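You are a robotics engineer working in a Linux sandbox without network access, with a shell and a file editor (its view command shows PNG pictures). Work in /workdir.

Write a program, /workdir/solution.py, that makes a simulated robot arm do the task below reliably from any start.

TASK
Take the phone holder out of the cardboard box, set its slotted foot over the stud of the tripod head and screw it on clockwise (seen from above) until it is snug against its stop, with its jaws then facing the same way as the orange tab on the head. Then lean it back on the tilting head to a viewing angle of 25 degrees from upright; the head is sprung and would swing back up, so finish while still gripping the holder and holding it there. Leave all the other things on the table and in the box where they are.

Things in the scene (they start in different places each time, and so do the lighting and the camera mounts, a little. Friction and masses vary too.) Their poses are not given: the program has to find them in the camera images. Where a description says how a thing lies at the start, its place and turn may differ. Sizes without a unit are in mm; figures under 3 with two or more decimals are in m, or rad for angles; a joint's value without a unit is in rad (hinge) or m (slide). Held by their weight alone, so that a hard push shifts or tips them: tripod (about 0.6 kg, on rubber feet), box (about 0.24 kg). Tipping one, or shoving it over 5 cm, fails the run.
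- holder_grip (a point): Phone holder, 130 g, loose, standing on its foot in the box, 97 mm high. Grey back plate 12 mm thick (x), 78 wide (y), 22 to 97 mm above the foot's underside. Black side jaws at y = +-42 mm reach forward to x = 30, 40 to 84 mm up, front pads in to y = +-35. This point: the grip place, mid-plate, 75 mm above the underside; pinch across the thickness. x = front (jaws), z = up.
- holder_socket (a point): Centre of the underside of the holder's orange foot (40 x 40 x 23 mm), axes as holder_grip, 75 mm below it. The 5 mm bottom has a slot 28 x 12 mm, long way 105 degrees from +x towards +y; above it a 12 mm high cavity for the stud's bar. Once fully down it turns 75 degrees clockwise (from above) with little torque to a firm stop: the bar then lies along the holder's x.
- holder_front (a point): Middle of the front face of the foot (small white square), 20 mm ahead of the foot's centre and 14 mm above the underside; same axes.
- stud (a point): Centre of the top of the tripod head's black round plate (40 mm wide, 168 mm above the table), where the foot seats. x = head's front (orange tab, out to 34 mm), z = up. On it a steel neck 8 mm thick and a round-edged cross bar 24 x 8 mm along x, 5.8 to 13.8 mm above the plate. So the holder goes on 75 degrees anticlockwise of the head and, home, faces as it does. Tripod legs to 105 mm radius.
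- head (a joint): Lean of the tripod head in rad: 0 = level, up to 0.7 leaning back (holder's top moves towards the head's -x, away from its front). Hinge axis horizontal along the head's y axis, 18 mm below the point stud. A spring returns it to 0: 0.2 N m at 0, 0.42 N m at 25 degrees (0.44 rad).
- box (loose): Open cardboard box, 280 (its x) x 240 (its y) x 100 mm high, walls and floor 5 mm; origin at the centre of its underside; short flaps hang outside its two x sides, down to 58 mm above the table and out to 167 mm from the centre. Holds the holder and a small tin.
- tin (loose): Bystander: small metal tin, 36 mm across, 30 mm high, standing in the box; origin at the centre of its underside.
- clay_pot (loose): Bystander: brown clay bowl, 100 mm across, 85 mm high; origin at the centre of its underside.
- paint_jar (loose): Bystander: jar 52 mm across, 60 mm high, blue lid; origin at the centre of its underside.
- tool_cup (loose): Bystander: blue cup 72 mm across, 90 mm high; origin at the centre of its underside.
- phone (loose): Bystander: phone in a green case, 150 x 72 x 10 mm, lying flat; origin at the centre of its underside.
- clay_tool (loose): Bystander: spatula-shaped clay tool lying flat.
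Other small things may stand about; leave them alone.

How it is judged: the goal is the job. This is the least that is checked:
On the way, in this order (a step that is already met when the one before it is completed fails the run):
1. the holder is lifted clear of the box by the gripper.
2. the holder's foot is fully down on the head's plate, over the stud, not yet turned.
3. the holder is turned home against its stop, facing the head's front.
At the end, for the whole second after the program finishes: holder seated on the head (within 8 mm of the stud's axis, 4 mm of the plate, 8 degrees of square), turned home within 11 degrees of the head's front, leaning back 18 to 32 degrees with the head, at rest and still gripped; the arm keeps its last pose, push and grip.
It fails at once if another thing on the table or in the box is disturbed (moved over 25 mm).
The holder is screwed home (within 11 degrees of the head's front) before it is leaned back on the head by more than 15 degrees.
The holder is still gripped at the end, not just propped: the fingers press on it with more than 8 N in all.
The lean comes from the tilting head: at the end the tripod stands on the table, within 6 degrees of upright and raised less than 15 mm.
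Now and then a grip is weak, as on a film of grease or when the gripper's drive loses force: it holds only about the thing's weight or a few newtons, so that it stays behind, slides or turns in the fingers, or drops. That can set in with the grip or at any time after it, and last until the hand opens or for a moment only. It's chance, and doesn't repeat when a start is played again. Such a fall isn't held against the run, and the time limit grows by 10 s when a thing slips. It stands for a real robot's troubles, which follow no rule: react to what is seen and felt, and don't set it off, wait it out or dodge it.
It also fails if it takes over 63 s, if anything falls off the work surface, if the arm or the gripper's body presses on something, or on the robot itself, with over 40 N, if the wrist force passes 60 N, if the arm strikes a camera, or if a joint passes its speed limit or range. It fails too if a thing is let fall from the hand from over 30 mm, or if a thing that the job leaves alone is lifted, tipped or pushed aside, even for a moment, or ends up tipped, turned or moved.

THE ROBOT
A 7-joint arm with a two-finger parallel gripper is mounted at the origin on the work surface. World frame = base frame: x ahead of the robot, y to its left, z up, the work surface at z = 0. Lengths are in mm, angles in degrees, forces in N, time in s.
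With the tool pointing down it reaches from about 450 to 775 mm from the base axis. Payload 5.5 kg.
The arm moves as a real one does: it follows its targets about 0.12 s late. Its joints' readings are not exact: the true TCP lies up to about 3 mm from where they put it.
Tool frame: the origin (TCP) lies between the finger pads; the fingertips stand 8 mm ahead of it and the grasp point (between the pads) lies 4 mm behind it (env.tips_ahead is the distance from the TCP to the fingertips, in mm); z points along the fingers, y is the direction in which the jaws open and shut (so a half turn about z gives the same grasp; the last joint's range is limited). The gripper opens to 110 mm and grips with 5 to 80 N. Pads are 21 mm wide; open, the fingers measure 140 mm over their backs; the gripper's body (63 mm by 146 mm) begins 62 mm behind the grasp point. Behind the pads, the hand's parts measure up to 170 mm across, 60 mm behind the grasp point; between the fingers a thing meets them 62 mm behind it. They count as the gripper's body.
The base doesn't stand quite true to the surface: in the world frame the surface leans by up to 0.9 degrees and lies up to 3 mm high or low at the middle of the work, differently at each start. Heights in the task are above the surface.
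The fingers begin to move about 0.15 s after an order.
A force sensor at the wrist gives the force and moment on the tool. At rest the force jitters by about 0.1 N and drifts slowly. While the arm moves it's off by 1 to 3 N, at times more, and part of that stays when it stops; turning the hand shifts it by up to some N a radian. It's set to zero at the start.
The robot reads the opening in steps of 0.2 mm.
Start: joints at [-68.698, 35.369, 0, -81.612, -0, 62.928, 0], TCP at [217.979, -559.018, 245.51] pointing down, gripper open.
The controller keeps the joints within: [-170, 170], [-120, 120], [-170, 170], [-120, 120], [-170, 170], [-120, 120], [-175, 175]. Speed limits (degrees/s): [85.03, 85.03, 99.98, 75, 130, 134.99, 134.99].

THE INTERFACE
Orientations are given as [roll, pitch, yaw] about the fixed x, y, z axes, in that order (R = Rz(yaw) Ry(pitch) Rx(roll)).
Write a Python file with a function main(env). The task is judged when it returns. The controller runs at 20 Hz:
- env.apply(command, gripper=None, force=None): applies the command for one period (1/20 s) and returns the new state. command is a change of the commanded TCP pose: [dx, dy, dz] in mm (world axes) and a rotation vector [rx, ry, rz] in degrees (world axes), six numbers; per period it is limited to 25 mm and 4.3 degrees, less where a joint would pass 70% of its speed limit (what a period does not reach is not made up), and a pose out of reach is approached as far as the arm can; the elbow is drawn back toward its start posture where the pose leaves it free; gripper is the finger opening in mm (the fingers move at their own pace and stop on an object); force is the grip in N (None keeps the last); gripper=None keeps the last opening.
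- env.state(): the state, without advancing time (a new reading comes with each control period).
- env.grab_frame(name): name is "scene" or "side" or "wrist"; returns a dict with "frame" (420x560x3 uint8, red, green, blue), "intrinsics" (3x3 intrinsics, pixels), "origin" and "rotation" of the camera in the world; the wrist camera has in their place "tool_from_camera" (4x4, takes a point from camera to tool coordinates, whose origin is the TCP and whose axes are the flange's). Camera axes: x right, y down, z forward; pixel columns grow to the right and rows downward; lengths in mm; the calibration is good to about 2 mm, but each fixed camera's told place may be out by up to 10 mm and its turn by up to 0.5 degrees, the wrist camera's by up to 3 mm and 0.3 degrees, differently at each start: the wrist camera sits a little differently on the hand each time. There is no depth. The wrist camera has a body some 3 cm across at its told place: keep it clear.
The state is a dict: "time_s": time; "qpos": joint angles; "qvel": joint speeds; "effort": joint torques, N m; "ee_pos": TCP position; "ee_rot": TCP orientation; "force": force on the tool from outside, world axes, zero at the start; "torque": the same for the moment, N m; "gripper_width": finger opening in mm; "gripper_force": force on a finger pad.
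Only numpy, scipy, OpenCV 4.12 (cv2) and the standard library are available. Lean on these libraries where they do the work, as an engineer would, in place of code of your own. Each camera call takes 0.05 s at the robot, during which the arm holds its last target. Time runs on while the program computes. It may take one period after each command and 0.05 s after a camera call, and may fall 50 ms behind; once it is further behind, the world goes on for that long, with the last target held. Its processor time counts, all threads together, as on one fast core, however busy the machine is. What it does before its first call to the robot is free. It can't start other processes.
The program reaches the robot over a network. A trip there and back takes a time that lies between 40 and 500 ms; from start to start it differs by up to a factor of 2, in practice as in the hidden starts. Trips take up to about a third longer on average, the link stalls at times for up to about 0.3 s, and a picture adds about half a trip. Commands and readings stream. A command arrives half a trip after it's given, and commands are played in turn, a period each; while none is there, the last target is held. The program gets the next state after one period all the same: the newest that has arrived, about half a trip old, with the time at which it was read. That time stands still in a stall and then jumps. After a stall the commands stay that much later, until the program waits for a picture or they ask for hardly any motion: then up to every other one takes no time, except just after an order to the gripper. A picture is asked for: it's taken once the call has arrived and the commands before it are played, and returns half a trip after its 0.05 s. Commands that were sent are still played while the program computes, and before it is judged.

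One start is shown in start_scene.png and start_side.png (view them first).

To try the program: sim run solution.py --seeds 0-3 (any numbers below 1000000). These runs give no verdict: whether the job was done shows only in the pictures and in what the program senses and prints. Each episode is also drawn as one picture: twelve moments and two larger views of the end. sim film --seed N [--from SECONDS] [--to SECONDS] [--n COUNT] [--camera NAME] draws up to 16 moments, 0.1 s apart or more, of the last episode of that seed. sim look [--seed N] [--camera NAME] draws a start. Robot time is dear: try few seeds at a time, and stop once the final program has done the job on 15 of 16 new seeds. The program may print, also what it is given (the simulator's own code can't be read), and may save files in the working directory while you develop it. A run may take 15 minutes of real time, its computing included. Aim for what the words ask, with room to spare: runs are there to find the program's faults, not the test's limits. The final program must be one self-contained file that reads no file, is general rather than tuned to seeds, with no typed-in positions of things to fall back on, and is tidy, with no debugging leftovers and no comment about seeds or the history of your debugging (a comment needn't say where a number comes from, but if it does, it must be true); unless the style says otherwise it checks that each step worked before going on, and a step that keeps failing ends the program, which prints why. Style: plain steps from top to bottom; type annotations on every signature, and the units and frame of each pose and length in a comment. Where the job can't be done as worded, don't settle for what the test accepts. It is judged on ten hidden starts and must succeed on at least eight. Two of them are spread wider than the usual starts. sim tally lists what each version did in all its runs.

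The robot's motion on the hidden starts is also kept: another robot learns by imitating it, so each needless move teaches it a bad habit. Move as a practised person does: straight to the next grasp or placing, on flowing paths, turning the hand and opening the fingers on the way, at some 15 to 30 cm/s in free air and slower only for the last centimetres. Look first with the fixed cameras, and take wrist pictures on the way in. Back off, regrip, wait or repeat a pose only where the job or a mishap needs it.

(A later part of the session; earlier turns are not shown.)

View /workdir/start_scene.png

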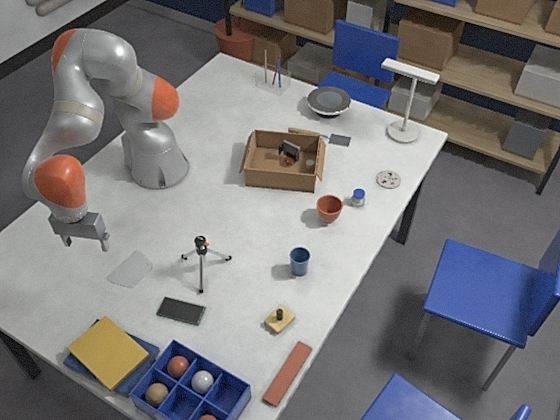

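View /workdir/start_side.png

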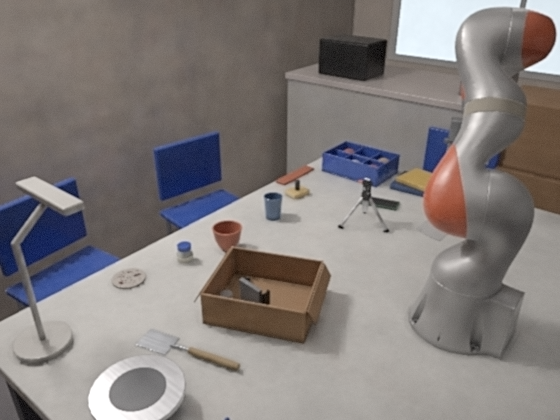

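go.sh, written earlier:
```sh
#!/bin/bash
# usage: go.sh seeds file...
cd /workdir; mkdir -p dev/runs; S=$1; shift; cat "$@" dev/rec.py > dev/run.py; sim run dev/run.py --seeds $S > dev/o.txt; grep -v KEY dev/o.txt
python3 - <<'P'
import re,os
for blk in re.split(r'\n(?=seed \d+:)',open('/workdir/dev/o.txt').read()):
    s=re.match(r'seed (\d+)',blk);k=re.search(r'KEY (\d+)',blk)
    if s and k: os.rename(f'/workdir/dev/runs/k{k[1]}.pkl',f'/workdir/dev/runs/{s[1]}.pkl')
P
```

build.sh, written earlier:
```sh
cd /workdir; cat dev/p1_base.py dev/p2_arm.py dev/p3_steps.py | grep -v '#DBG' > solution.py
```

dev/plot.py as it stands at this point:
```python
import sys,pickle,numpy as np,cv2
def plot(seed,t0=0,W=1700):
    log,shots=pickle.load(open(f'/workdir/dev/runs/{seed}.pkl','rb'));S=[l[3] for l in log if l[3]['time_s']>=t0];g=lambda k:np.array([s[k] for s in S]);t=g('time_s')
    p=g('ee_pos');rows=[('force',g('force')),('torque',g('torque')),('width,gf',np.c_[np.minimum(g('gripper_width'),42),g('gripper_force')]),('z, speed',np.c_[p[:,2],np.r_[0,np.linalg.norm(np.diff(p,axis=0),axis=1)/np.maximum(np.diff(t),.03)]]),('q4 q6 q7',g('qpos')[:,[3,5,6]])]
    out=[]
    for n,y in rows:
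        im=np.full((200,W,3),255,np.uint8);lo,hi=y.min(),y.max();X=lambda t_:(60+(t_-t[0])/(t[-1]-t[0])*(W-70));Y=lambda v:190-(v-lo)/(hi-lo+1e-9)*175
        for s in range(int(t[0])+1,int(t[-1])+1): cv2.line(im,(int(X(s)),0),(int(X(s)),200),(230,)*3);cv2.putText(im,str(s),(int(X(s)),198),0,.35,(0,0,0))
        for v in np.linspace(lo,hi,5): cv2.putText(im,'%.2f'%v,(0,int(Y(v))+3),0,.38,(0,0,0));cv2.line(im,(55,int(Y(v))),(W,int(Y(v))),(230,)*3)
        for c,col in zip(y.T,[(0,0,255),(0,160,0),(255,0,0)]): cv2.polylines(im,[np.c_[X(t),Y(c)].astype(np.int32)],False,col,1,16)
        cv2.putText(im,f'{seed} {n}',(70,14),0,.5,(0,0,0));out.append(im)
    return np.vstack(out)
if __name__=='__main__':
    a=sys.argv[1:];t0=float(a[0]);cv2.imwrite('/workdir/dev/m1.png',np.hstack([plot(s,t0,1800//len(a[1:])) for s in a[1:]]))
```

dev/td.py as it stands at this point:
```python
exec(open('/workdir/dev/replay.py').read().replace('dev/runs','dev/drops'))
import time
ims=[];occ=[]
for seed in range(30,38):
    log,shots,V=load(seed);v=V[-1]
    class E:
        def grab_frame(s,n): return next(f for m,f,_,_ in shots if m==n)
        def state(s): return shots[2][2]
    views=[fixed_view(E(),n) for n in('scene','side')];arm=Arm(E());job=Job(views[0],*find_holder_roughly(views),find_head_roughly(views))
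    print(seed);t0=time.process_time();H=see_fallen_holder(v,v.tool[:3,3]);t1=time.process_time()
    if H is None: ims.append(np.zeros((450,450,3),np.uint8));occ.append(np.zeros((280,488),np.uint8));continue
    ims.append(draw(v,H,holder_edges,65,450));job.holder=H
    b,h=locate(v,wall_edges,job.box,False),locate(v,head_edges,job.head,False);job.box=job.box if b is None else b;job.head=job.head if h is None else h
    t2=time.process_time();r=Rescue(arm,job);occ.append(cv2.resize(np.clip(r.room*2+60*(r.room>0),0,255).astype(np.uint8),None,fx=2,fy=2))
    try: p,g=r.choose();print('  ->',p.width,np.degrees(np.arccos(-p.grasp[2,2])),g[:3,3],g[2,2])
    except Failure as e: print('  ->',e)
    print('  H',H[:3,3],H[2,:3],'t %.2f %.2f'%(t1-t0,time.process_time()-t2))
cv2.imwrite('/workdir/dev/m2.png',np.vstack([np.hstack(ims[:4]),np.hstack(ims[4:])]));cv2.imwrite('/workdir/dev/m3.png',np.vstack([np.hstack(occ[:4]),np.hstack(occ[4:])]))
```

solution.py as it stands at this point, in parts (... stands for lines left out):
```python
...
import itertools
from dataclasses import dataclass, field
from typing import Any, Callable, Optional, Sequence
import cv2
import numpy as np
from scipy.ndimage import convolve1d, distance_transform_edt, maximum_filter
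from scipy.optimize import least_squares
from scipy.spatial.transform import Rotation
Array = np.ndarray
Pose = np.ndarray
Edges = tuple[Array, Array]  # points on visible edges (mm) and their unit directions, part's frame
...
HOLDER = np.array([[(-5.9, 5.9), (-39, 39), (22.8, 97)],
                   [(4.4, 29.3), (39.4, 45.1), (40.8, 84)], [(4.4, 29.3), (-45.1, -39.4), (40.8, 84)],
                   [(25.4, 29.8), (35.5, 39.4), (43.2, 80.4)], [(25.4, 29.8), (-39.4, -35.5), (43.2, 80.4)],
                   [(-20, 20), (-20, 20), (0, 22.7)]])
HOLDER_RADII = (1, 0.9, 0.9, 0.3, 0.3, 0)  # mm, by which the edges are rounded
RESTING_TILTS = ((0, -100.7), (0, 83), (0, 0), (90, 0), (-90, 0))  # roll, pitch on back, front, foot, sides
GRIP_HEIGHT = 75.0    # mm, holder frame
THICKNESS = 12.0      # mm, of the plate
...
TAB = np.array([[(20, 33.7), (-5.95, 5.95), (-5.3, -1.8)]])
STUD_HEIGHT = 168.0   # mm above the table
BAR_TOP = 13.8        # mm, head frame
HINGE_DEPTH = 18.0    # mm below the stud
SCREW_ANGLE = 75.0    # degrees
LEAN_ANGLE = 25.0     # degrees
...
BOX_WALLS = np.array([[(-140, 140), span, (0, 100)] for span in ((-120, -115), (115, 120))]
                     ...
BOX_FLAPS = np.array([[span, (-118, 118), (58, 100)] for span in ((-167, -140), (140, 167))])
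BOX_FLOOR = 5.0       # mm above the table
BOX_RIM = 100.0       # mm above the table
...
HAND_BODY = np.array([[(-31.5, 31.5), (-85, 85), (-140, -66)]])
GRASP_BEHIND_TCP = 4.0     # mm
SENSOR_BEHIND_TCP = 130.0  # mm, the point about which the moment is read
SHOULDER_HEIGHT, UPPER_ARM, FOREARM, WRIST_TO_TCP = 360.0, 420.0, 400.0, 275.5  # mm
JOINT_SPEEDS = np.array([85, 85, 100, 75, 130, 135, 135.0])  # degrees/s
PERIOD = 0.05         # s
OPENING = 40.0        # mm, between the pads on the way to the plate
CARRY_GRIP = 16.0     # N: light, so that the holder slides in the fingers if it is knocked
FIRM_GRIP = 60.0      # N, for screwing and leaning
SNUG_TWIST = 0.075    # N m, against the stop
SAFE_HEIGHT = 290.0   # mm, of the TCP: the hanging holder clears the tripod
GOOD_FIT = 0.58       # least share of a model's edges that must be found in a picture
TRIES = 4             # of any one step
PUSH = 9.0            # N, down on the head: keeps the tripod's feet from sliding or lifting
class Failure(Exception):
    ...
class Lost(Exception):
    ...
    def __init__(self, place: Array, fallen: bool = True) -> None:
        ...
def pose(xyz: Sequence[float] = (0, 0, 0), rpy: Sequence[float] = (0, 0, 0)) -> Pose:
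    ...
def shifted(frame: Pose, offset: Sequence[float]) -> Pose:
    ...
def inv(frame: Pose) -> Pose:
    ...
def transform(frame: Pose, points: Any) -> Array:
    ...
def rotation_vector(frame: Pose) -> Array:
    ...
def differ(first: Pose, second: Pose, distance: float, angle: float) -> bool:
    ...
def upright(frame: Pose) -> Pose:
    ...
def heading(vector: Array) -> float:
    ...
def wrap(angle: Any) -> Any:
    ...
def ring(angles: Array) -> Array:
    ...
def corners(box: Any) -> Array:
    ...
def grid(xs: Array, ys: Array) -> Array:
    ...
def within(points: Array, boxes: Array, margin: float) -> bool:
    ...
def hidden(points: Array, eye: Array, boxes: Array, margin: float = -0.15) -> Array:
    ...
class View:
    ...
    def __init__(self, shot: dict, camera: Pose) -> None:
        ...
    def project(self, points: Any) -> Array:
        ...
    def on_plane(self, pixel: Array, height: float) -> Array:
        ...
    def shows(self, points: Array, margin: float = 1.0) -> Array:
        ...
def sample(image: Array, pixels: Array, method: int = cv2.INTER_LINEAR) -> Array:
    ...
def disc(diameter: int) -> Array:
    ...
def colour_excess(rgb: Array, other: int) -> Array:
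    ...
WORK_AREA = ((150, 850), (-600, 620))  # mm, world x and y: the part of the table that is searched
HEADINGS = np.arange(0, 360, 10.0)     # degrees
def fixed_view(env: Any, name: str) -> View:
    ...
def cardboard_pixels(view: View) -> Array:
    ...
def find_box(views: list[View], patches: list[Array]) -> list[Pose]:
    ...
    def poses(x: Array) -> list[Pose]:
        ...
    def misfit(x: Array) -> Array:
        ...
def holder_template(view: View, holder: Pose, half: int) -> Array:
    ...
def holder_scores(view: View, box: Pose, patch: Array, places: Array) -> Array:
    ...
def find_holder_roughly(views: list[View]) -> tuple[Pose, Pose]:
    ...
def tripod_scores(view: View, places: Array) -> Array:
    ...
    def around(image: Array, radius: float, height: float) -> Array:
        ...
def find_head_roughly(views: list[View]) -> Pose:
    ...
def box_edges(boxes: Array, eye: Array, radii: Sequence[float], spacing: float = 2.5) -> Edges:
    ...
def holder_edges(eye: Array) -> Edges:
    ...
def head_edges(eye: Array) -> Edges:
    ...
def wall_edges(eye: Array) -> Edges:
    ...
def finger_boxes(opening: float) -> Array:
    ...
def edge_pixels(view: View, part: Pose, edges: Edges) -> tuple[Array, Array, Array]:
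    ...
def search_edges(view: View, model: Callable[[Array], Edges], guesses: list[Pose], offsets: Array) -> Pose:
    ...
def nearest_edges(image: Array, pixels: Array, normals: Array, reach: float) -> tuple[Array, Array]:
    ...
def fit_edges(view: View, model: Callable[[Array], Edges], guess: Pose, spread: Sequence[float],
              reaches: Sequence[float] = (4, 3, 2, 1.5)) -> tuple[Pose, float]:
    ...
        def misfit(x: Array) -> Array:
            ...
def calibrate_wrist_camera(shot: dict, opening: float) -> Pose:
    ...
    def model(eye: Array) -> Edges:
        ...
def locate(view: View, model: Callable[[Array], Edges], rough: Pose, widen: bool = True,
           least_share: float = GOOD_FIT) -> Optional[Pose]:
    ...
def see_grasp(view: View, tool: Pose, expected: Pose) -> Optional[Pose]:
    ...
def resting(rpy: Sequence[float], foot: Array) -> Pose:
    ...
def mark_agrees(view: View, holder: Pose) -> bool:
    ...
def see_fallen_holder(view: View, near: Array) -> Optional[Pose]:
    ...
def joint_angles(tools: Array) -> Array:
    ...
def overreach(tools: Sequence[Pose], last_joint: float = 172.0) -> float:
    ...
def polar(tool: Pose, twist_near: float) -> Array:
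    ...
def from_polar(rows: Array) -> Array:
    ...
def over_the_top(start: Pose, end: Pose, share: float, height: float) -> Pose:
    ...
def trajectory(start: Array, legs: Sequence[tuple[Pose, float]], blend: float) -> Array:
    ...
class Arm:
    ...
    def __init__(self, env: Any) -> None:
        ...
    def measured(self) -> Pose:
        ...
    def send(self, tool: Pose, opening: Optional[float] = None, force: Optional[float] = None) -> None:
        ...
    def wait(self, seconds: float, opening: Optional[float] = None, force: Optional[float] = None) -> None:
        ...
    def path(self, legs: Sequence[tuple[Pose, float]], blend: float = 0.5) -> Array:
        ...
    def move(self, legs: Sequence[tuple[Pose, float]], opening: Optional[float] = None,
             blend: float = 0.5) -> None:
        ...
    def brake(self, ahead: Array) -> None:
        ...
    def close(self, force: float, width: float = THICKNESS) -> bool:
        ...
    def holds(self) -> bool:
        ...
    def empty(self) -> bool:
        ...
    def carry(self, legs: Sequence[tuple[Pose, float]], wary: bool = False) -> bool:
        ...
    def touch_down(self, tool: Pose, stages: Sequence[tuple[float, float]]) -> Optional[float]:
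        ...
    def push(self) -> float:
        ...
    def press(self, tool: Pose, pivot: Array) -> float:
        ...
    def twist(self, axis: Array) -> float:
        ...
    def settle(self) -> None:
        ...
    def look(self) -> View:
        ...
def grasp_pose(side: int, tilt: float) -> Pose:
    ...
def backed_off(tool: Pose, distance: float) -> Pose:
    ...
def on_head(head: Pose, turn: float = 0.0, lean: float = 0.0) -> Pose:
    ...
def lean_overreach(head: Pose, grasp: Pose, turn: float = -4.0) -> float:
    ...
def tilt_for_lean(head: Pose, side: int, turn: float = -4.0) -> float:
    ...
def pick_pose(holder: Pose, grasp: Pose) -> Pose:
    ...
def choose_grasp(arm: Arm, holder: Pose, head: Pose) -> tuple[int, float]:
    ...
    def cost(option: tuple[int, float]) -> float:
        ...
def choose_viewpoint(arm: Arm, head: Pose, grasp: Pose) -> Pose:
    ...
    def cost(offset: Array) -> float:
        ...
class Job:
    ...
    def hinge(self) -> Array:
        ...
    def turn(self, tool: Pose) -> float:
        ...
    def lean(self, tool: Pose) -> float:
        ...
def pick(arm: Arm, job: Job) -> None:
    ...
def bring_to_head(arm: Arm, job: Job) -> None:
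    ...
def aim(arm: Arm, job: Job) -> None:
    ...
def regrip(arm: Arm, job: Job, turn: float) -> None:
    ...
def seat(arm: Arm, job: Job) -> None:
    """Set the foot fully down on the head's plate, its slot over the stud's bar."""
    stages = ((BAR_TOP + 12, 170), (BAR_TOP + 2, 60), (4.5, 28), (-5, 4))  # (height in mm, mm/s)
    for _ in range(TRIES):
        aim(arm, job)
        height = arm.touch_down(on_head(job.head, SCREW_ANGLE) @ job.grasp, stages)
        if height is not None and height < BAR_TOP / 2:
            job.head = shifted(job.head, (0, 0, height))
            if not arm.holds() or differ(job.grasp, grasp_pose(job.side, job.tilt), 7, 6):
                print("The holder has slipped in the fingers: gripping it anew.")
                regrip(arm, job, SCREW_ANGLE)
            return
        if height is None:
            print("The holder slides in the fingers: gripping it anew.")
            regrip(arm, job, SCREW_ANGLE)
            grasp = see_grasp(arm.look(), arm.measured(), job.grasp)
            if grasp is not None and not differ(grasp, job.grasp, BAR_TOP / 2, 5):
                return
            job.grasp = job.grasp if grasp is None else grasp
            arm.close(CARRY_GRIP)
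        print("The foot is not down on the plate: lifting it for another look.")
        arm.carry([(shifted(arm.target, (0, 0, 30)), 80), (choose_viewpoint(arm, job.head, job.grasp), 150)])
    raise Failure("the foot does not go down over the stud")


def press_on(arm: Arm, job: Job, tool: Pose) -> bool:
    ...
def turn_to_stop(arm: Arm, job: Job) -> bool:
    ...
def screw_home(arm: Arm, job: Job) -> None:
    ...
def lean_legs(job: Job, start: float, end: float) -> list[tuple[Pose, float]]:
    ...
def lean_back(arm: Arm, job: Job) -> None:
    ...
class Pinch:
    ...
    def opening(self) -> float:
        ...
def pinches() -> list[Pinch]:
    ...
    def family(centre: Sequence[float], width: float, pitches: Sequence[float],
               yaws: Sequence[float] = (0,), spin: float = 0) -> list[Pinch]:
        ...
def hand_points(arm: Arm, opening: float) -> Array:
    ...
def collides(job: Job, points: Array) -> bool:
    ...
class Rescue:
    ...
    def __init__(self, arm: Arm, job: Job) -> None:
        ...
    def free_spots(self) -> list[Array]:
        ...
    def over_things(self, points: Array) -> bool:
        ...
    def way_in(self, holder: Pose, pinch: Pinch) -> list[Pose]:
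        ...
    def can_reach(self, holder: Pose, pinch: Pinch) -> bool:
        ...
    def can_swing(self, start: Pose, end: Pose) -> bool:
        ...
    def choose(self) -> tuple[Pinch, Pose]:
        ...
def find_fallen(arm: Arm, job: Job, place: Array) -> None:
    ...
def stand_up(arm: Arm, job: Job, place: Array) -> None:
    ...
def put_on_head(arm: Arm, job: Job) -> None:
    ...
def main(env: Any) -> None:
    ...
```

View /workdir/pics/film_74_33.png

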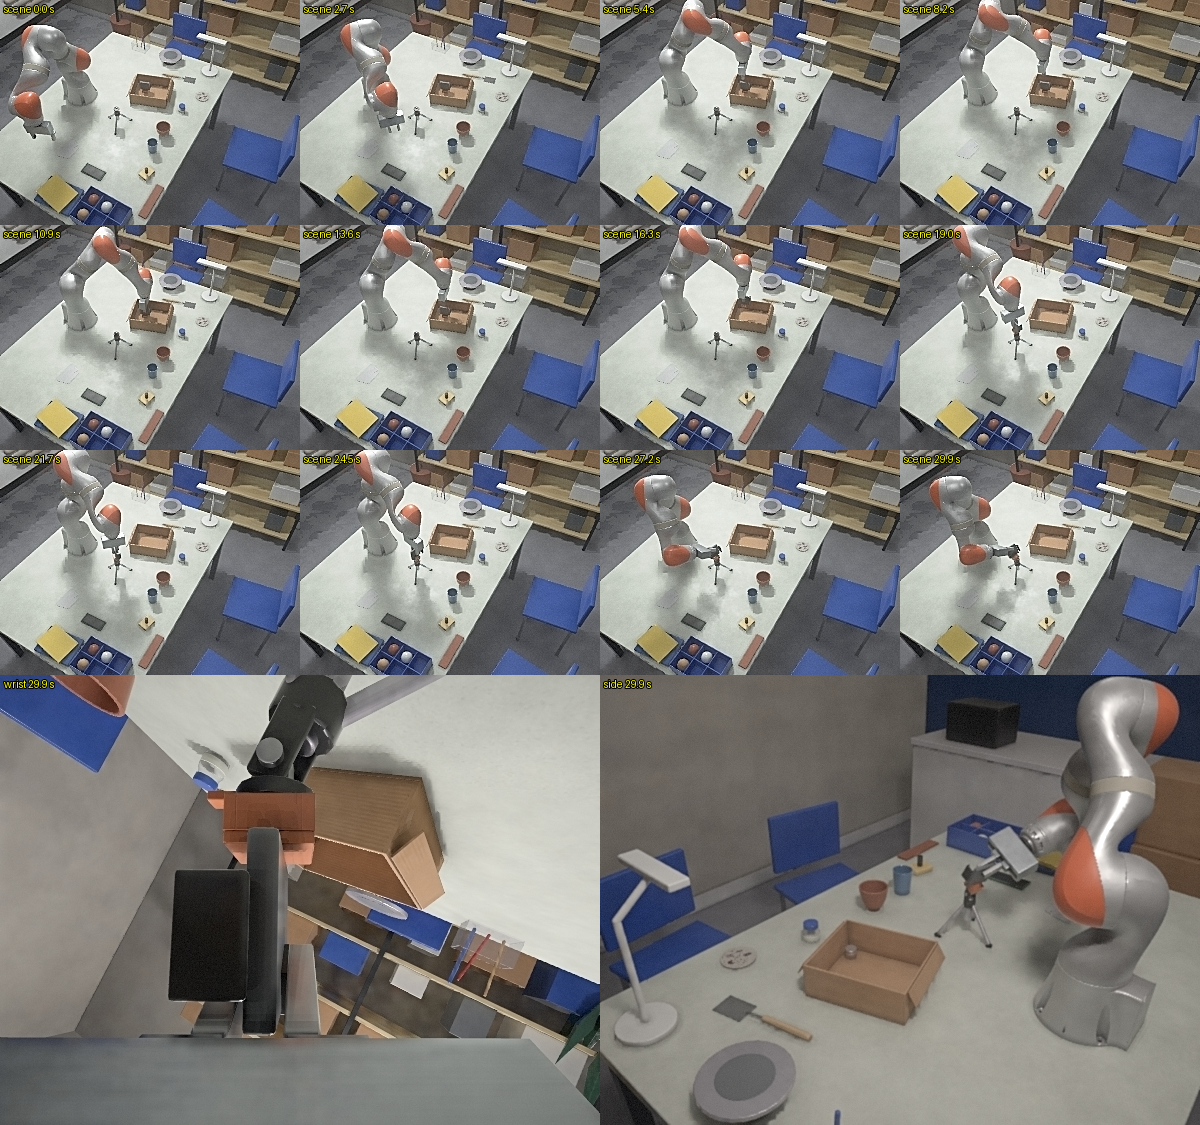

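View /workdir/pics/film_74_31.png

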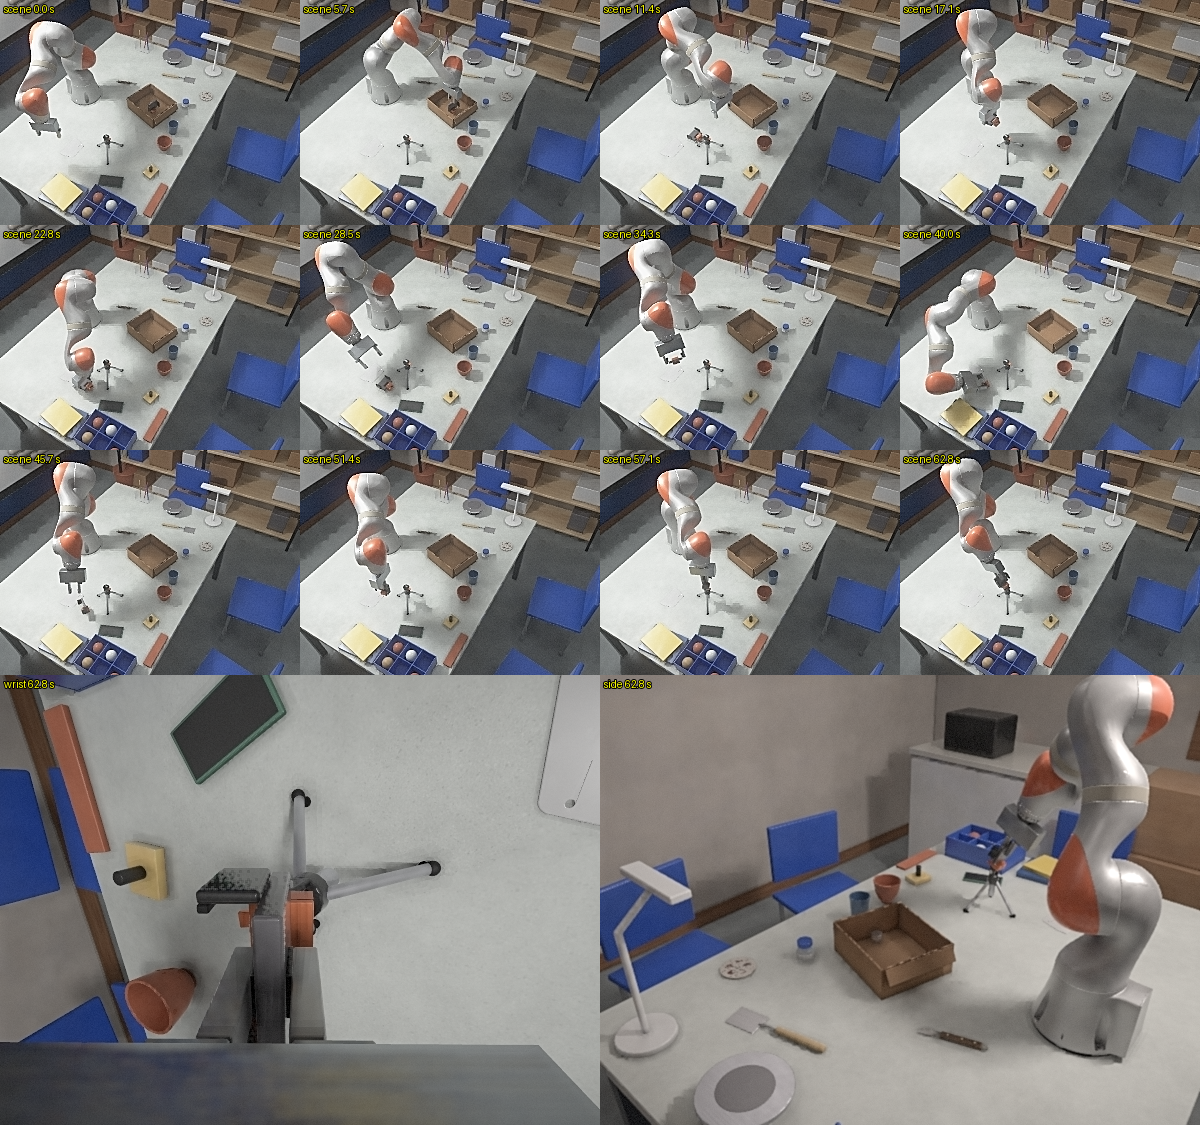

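```bash
cd /workdir; sed -i 's/(4.5, 28), (-5, 4))/(5.2, 28), (-5.5, 4.2))/' dev/p3_steps.py; bash dev/build.sh; grep -nE "DBG|seed" solution.py; python3 -m pyflakes solution.py 2>&1 | head; sim run solution.py --seeds 2000-2007 | tee dev/f1.txt | grep -v printed
```

```text
seed 2000: ran (20.62 s, 0.92 s of it while the program computed)
  peaks (forces smoothed over 0.04 s; joint_speed as a share of its limit): {'wrist_N': 22.57, 'joint_speed': 0.38}
    Done: the holder is screwed home and held leaning back by 25 degrees.
seed 2001: ran (20.48 s, 0.95 s of it while the program computed)
  peaks (forces smoothed over 0.04 s; joint_speed as a share of its limit): {'wrist_N': 35.04, 'joint_speed': 0.4}
    Done: the holder is screwed home and held leaning back by 25 degrees.
seed 2002: ran (21.17 s, 0.92 s of it while the program computed)
  peaks (forces smoothed over 0.04 s; joint_speed as a share of its limit): {'wrist_N': 20.56, 'joint_speed': 0.58}
    The elbow cannot bend enough for the lean: shifting the grip to a tilt of 50 degrees.
    Done: the holder is screwed home and held leaning back by 25 degrees.
seed 2003: ran (19.44 s, 0.9 s of it while the program computed)
  peaks (forces smoothed over 0.04 s; joint_speed as a share of its limit): {'wrist_N': 19.22, 'joint_speed': 0.5}
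    Done: the holder is screwed home and held leaning back by 25 degrees.
seed 2004: ran (18.41 s, 1.08 s of it while the program computed)
  peaks (forces smoothed over 0.04 s; joint_speed as a share of its limit): {'wrist_N': 25.52, 'joint_speed': 0.4}
    Done: the holder is screwed home and held leaning back by 25 degrees.
seed 2005: ran (20.64 s, 0.91 s of it while the program computed)
  peaks (forces smoothed over 0.04 s; joint_speed as a share of its limit): {'wrist_N': 12.49, 'joint_speed': 0.42}
    The holder slides in the fingers: gripping it anew.
    Done: the holder is screwed home and held leaning back by 25 degrees.
seed 2006: ran (19.41 s, 0.92 s of it while the program computed)
  peaks (forces smoothed over 0.04 s; joint_speed as a share of its limit): {'wrist_N': 22.21, 'joint_speed': 0.43}
    Done: the holder is screwed home and held leaning back by 25 degrees.
seed 2007: ran (21.37 s, 0.97 s of it while the program computed)
  peaks (forces smoothed over 0.04 s; joint_speed as a share of its limit): {'wrist_N': 30.27, 'joint_speed': 0.4}
    Done: the holder is screwed home and held leaning back by 25 degrees.
seed 2000 drawn, picture: /workdir/pics/film_82_2000.png
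seed 2001 drawn, picture: /workdir/pics/film_82_2001.png
seed 2002 drawn, picture: /workdir/pics/film_82_2002.png
seed 2003 drawn, picture: /workdir/pics/film_82_2003.png
seed 2004 drawn, picture: /workdir/pics/film_82_2004.png
seed 2005 drawn, picture: /workdir/pics/film_82_2005.png
seed 2006 drawn, picture: /workdir/pics/film_82_2006.png
seed 2007 drawn, picture: /workdir/pics/film_82_2007.png
8 run
```

```bash
cd /workdir; sim film --seed 2005 --from 8.5 --to 17 --n 16 --camera wrist
```

```text
picture: /workdir/pics/part_1_2005.png
```

View /workdir/pics/part_1_2005.png

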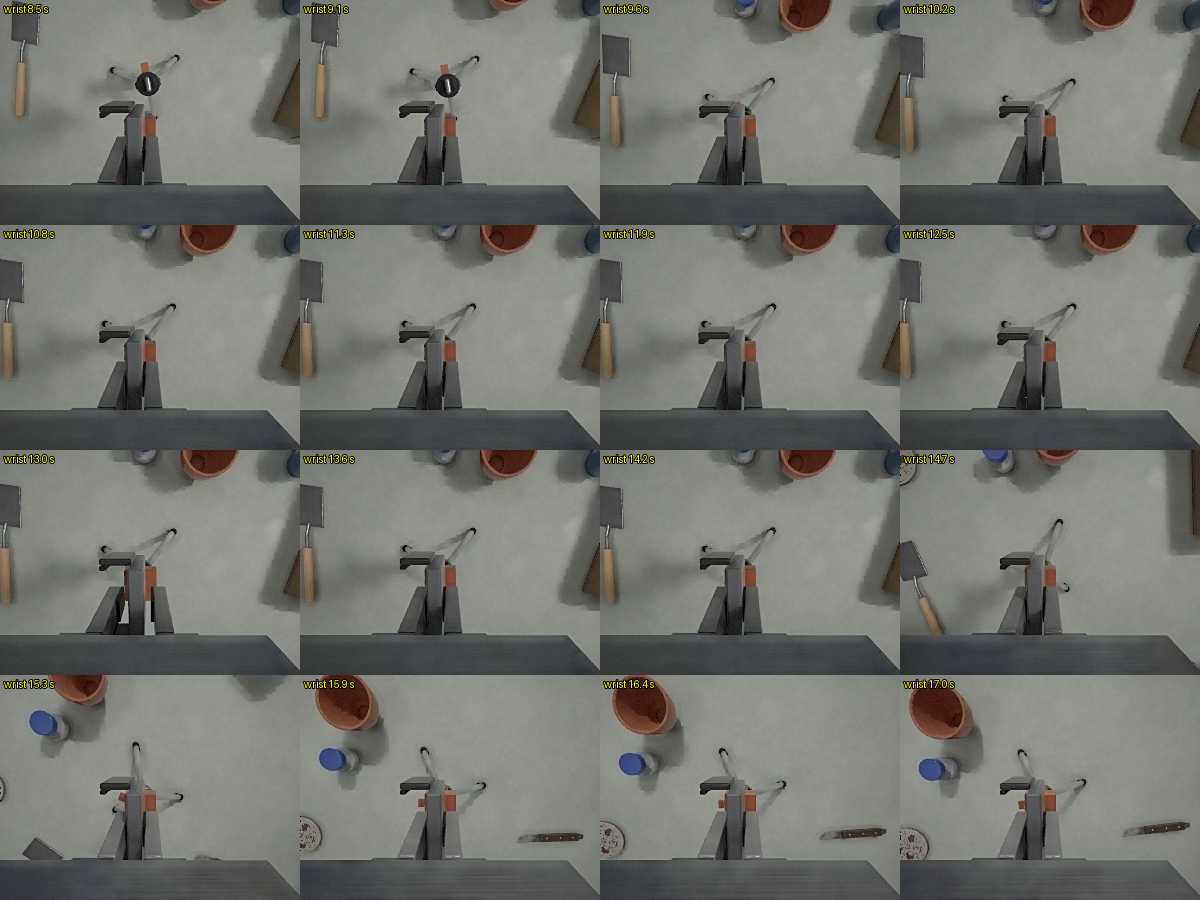

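```bash
cd /workdir; dev/go.sh 2005 dev/p1_base.py dev/p2_arm.py dev/p3_steps.py | grep -E "contact|grasp|slides|Done"; sim run solution.py --seeds 2008-2015 | tee dev/f2.txt | grep -v -E "printed|drawn"; python3 - <<'E'
import cv2,numpy as np,re
f=re.findall(r'picture: (\S+)',open('/workdir/dev/f1.txt').read()+open('/workdir/dev/f2.txt').read())
I=[cv2.imread(p) for p in f]
ims=[np.hstack([cv2.resize(i[675:1040,90:470],(292,280),interpolation=cv2.INTER_AREA),i[740:1020,820:1100]]) for i in I]
cv2.imwrite('/workdir/dev/m1.png',np.vstack([np.hstack(ims[k:k+4]) for k in range(0,16,4)]))
ims=[cv2.resize(np.hstack([i[30:225,70:250],i[480:675,970:1150]]),None,fx=1.5,fy=1.5,interpolation=cv2.INTER_CUBIC) for i in I]
cv2.imwrite('/workdir/dev/m2.png',np.vstack([np.hstack(ims[k:k+4]) for k in range(0,16,4)]))
E
```

View /workdir/dev/m1.png

View /workdir/dev/m2.png

```text
      grasp 0.79 [-0.05  0.04  1.91] [ 0.56 -0.19 -0.24]
      contact -0.24013172264065474 11.4083 [-1.25 -0.62  5.12]
      grasp 0.7 [-0.18  0.1  -0.69] [ 0.04  0.16 -0.08]
    Done: the holder is screwed home and held leaning back by 25 degrees.
seed 2008: ran (20.8 s, 0.88 s of it while the program computed)
  peaks (forces smoothed over 0.04 s; joint_speed as a share of its limit): {'wrist_N': 34.99, 'joint_speed': 0.34}
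    Done: the holder is screwed home and held leaning back by 25 degrees.
seed 2009: ran (22.63 s, 1.07 s of it while the program computed)
  peaks (forces smoothed over 0.04 s; joint_speed as a share of its limit): {'wrist_N': 22.12, 'joint_speed': 0.39}
    The grip has faded: setting the holder back down.
    The holder is not in the hand: looking for it.
    Done: the holder is screwed home and held leaning back by 25 degrees.
seed 2010: ran (19.27 s, 0.92 s of it while the program computed)
  peaks (forces smoothed over 0.04 s; joint_speed as a share of its limit): {'wrist_N': 19.47, 'joint_speed': 0.5}
    Done: the holder is screwed home and held leaning back by 25 degrees.
seed 2011: ran (19.87 s, 1.15 s of it while the program computed)
  peaks (forces smoothed over 0.04 s; joint_speed as a share of its limit): {'wrist_N': 17.94, 'joint_speed': 0.4}
    Done: the holder is screwed home and held leaning back by 25 degrees.
seed 2012: ran (18.12 s, 0.89 s of it while the program computed)
  peaks (forces smoothed over 0.04 s; joint_speed as a share of its limit): {'wrist_N': 21.88, 'joint_speed': 0.38}
    Done: the holder is screwed home and held leaning back by 25 degrees.
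seed 2013: ran (19.82 s, 0.95 s of it while the program computed)
  peaks (forces smoothed over 0.04 s; joint_speed as a share of its limit): {'wrist_N': 19.8, 'joint_speed': 0.4}
    Done: the holder is screwed home and held leaning back by 25 degrees.
seed 2014: ran (17.77 s, 0.83 s of it while the program computed)
  peaks (forces smoothed over 0.04 s; joint_speed as a share of its limit): {'wrist_N': 14.84, 'joint_speed': 0.42}
    Done: the holder is screwed home and held leaning back by 25 degrees.
seed 2015: ran (20.94 s, 0.88 s of it while the program computed)
  peaks (forces smoothed over 0.04 s; joint_speed as a share of its limit): {'wrist_N': 23.0, 'joint_speed': 0.59}
    Done: the holder is screwed home and held leaning back by 25 degrees.
8 run
```

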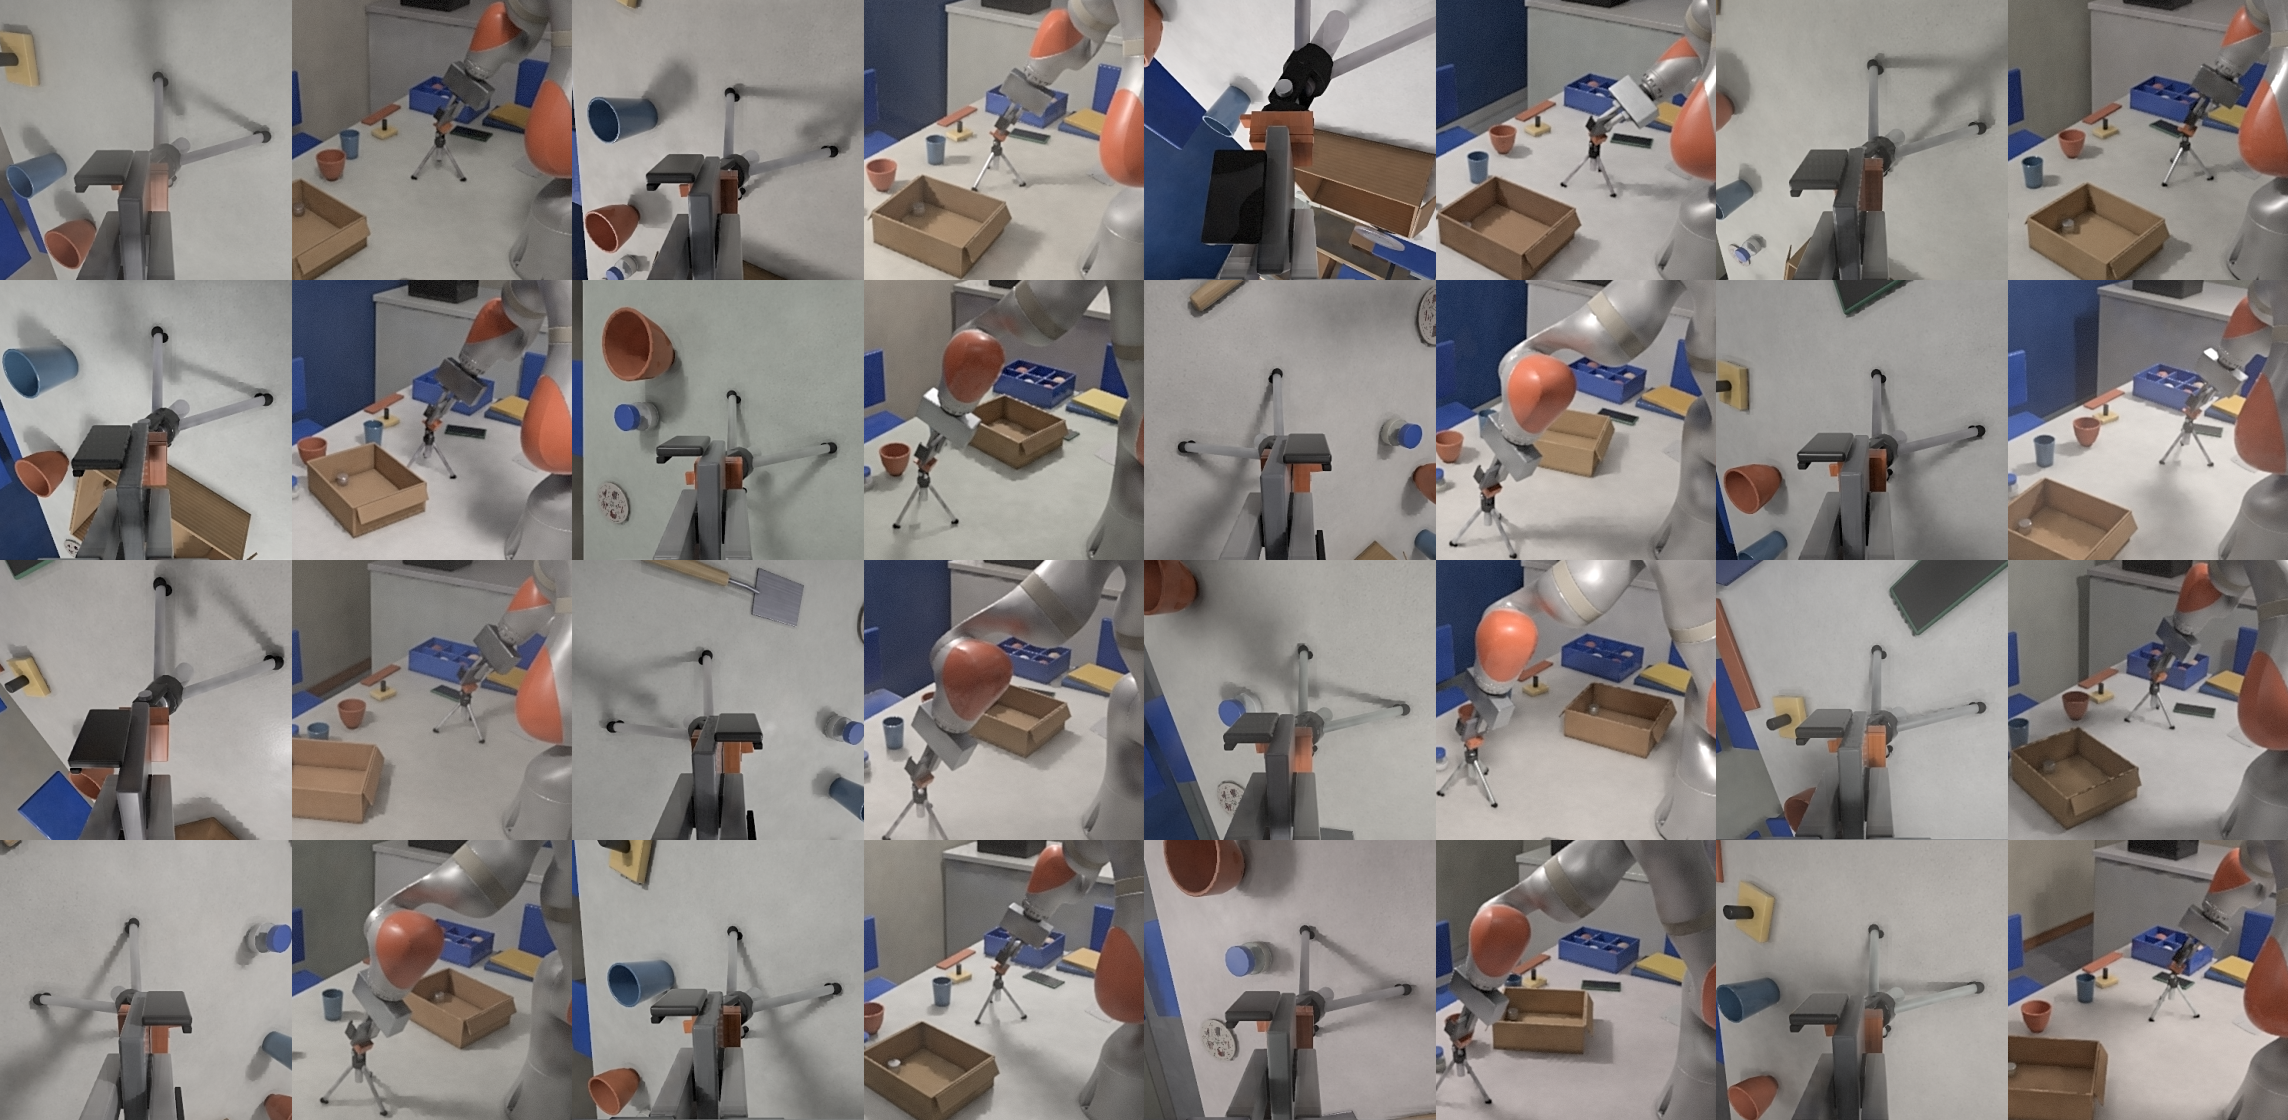

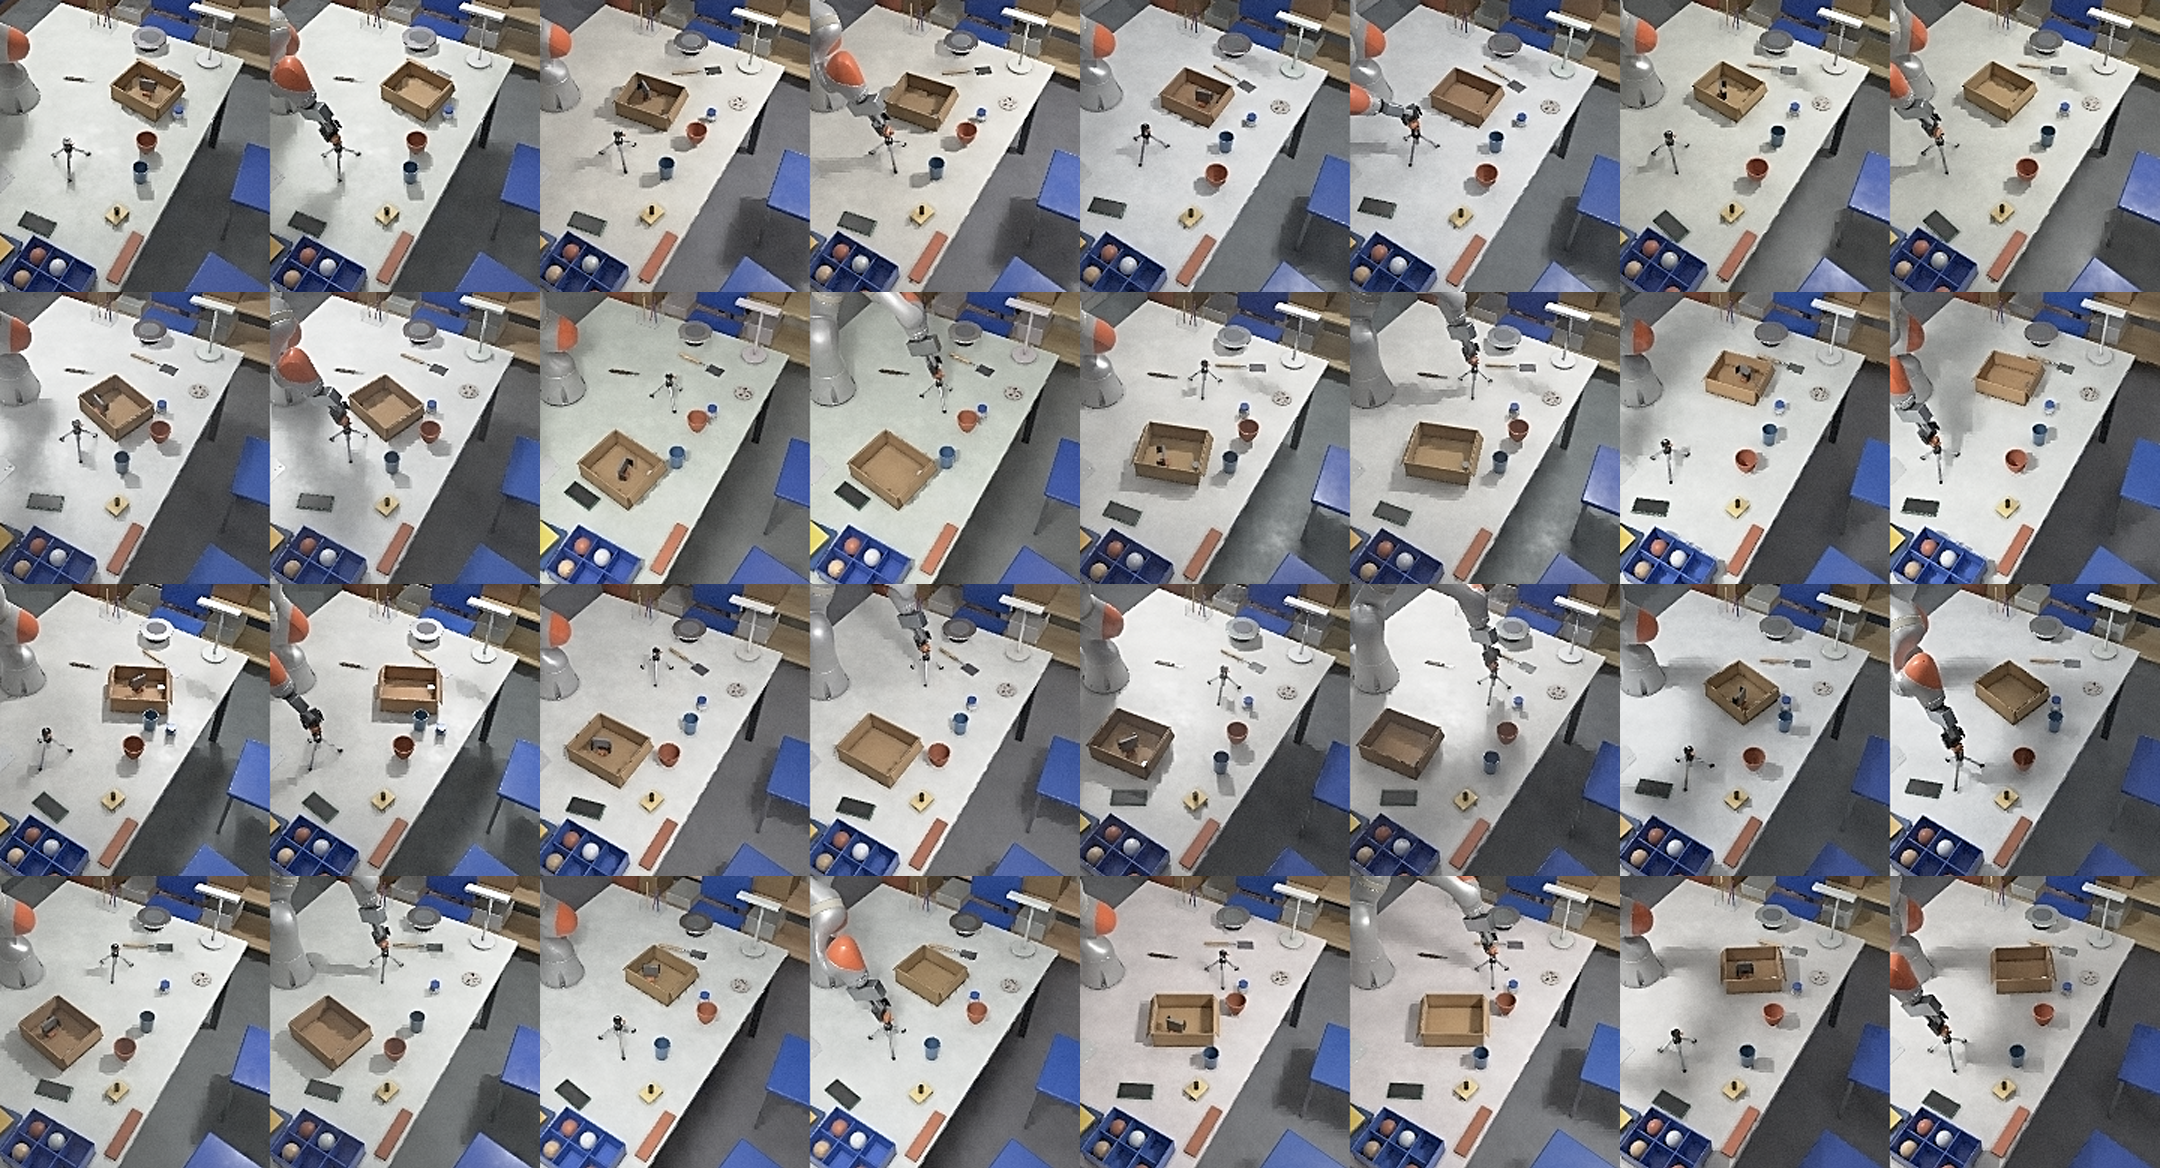

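```bash
cd /workdir; sim tally | tail -8; python3 - <<'E'
import ast
t=ast.parse(open('solution.py').read())
print('unannotated:',[f.name for f in ast.walk(t) if isinstance(f,ast.FunctionDef) and (f.returns is None or any(a.annotation is None and a.arg!='self' for a in f.args.args))])
E
grep -nE "open\(|DBG|seed|pickle" solution.py; wc -l solution.py
```

```text
version 7, dev/run.py: 8 runs, on seeds 30-37; peak wrist force 6 N, highest fall 179 mm, largest shift of a thing to be left alone 5 mm
version 8, dev/run.py: 4 runs, on seeds 31,34,36-37; peak wrist force 60 N, highest fall 170 mm, largest shift of a thing to be left alone 2 mm
version 9, dev/run.py: 6 runs, on seeds 1-3,8,11,21; peak wrist force 31 N, highest fall 0 mm, largest shift of a thing to be left alone 0 mm
version 10, dev/run.py: 8 runs, on seeds 100-107; peak wrist force 34 N, highest fall 0 mm, largest shift of a thing to be left alone 0 mm
version 11, dev/run.py: 2 runs, on seeds 9,22; peak wrist force 24 N, highest fall 0 mm, largest shift of a thing to be left alone 0 mm
version 12, dev/run.py: 3 runs, on seeds 31,33,35; peak wrist force 33 N, highest fall 170 mm, largest shift of a thing to be left alone 0 mm
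version 13, solution.py as it stands: 16 runs, on seeds 2000-2015; peak wrist force 35 N, highest fall 0 mm, largest shift of a thing to be left alone 0 mm
version 14, dev/run.py: 1 runs, on seeds 2005; peak wrist force 17 N, highest fall 0 mm, largest shift of a thing to be left alone 0 mm
unannotated: []
1251 solution.py
```

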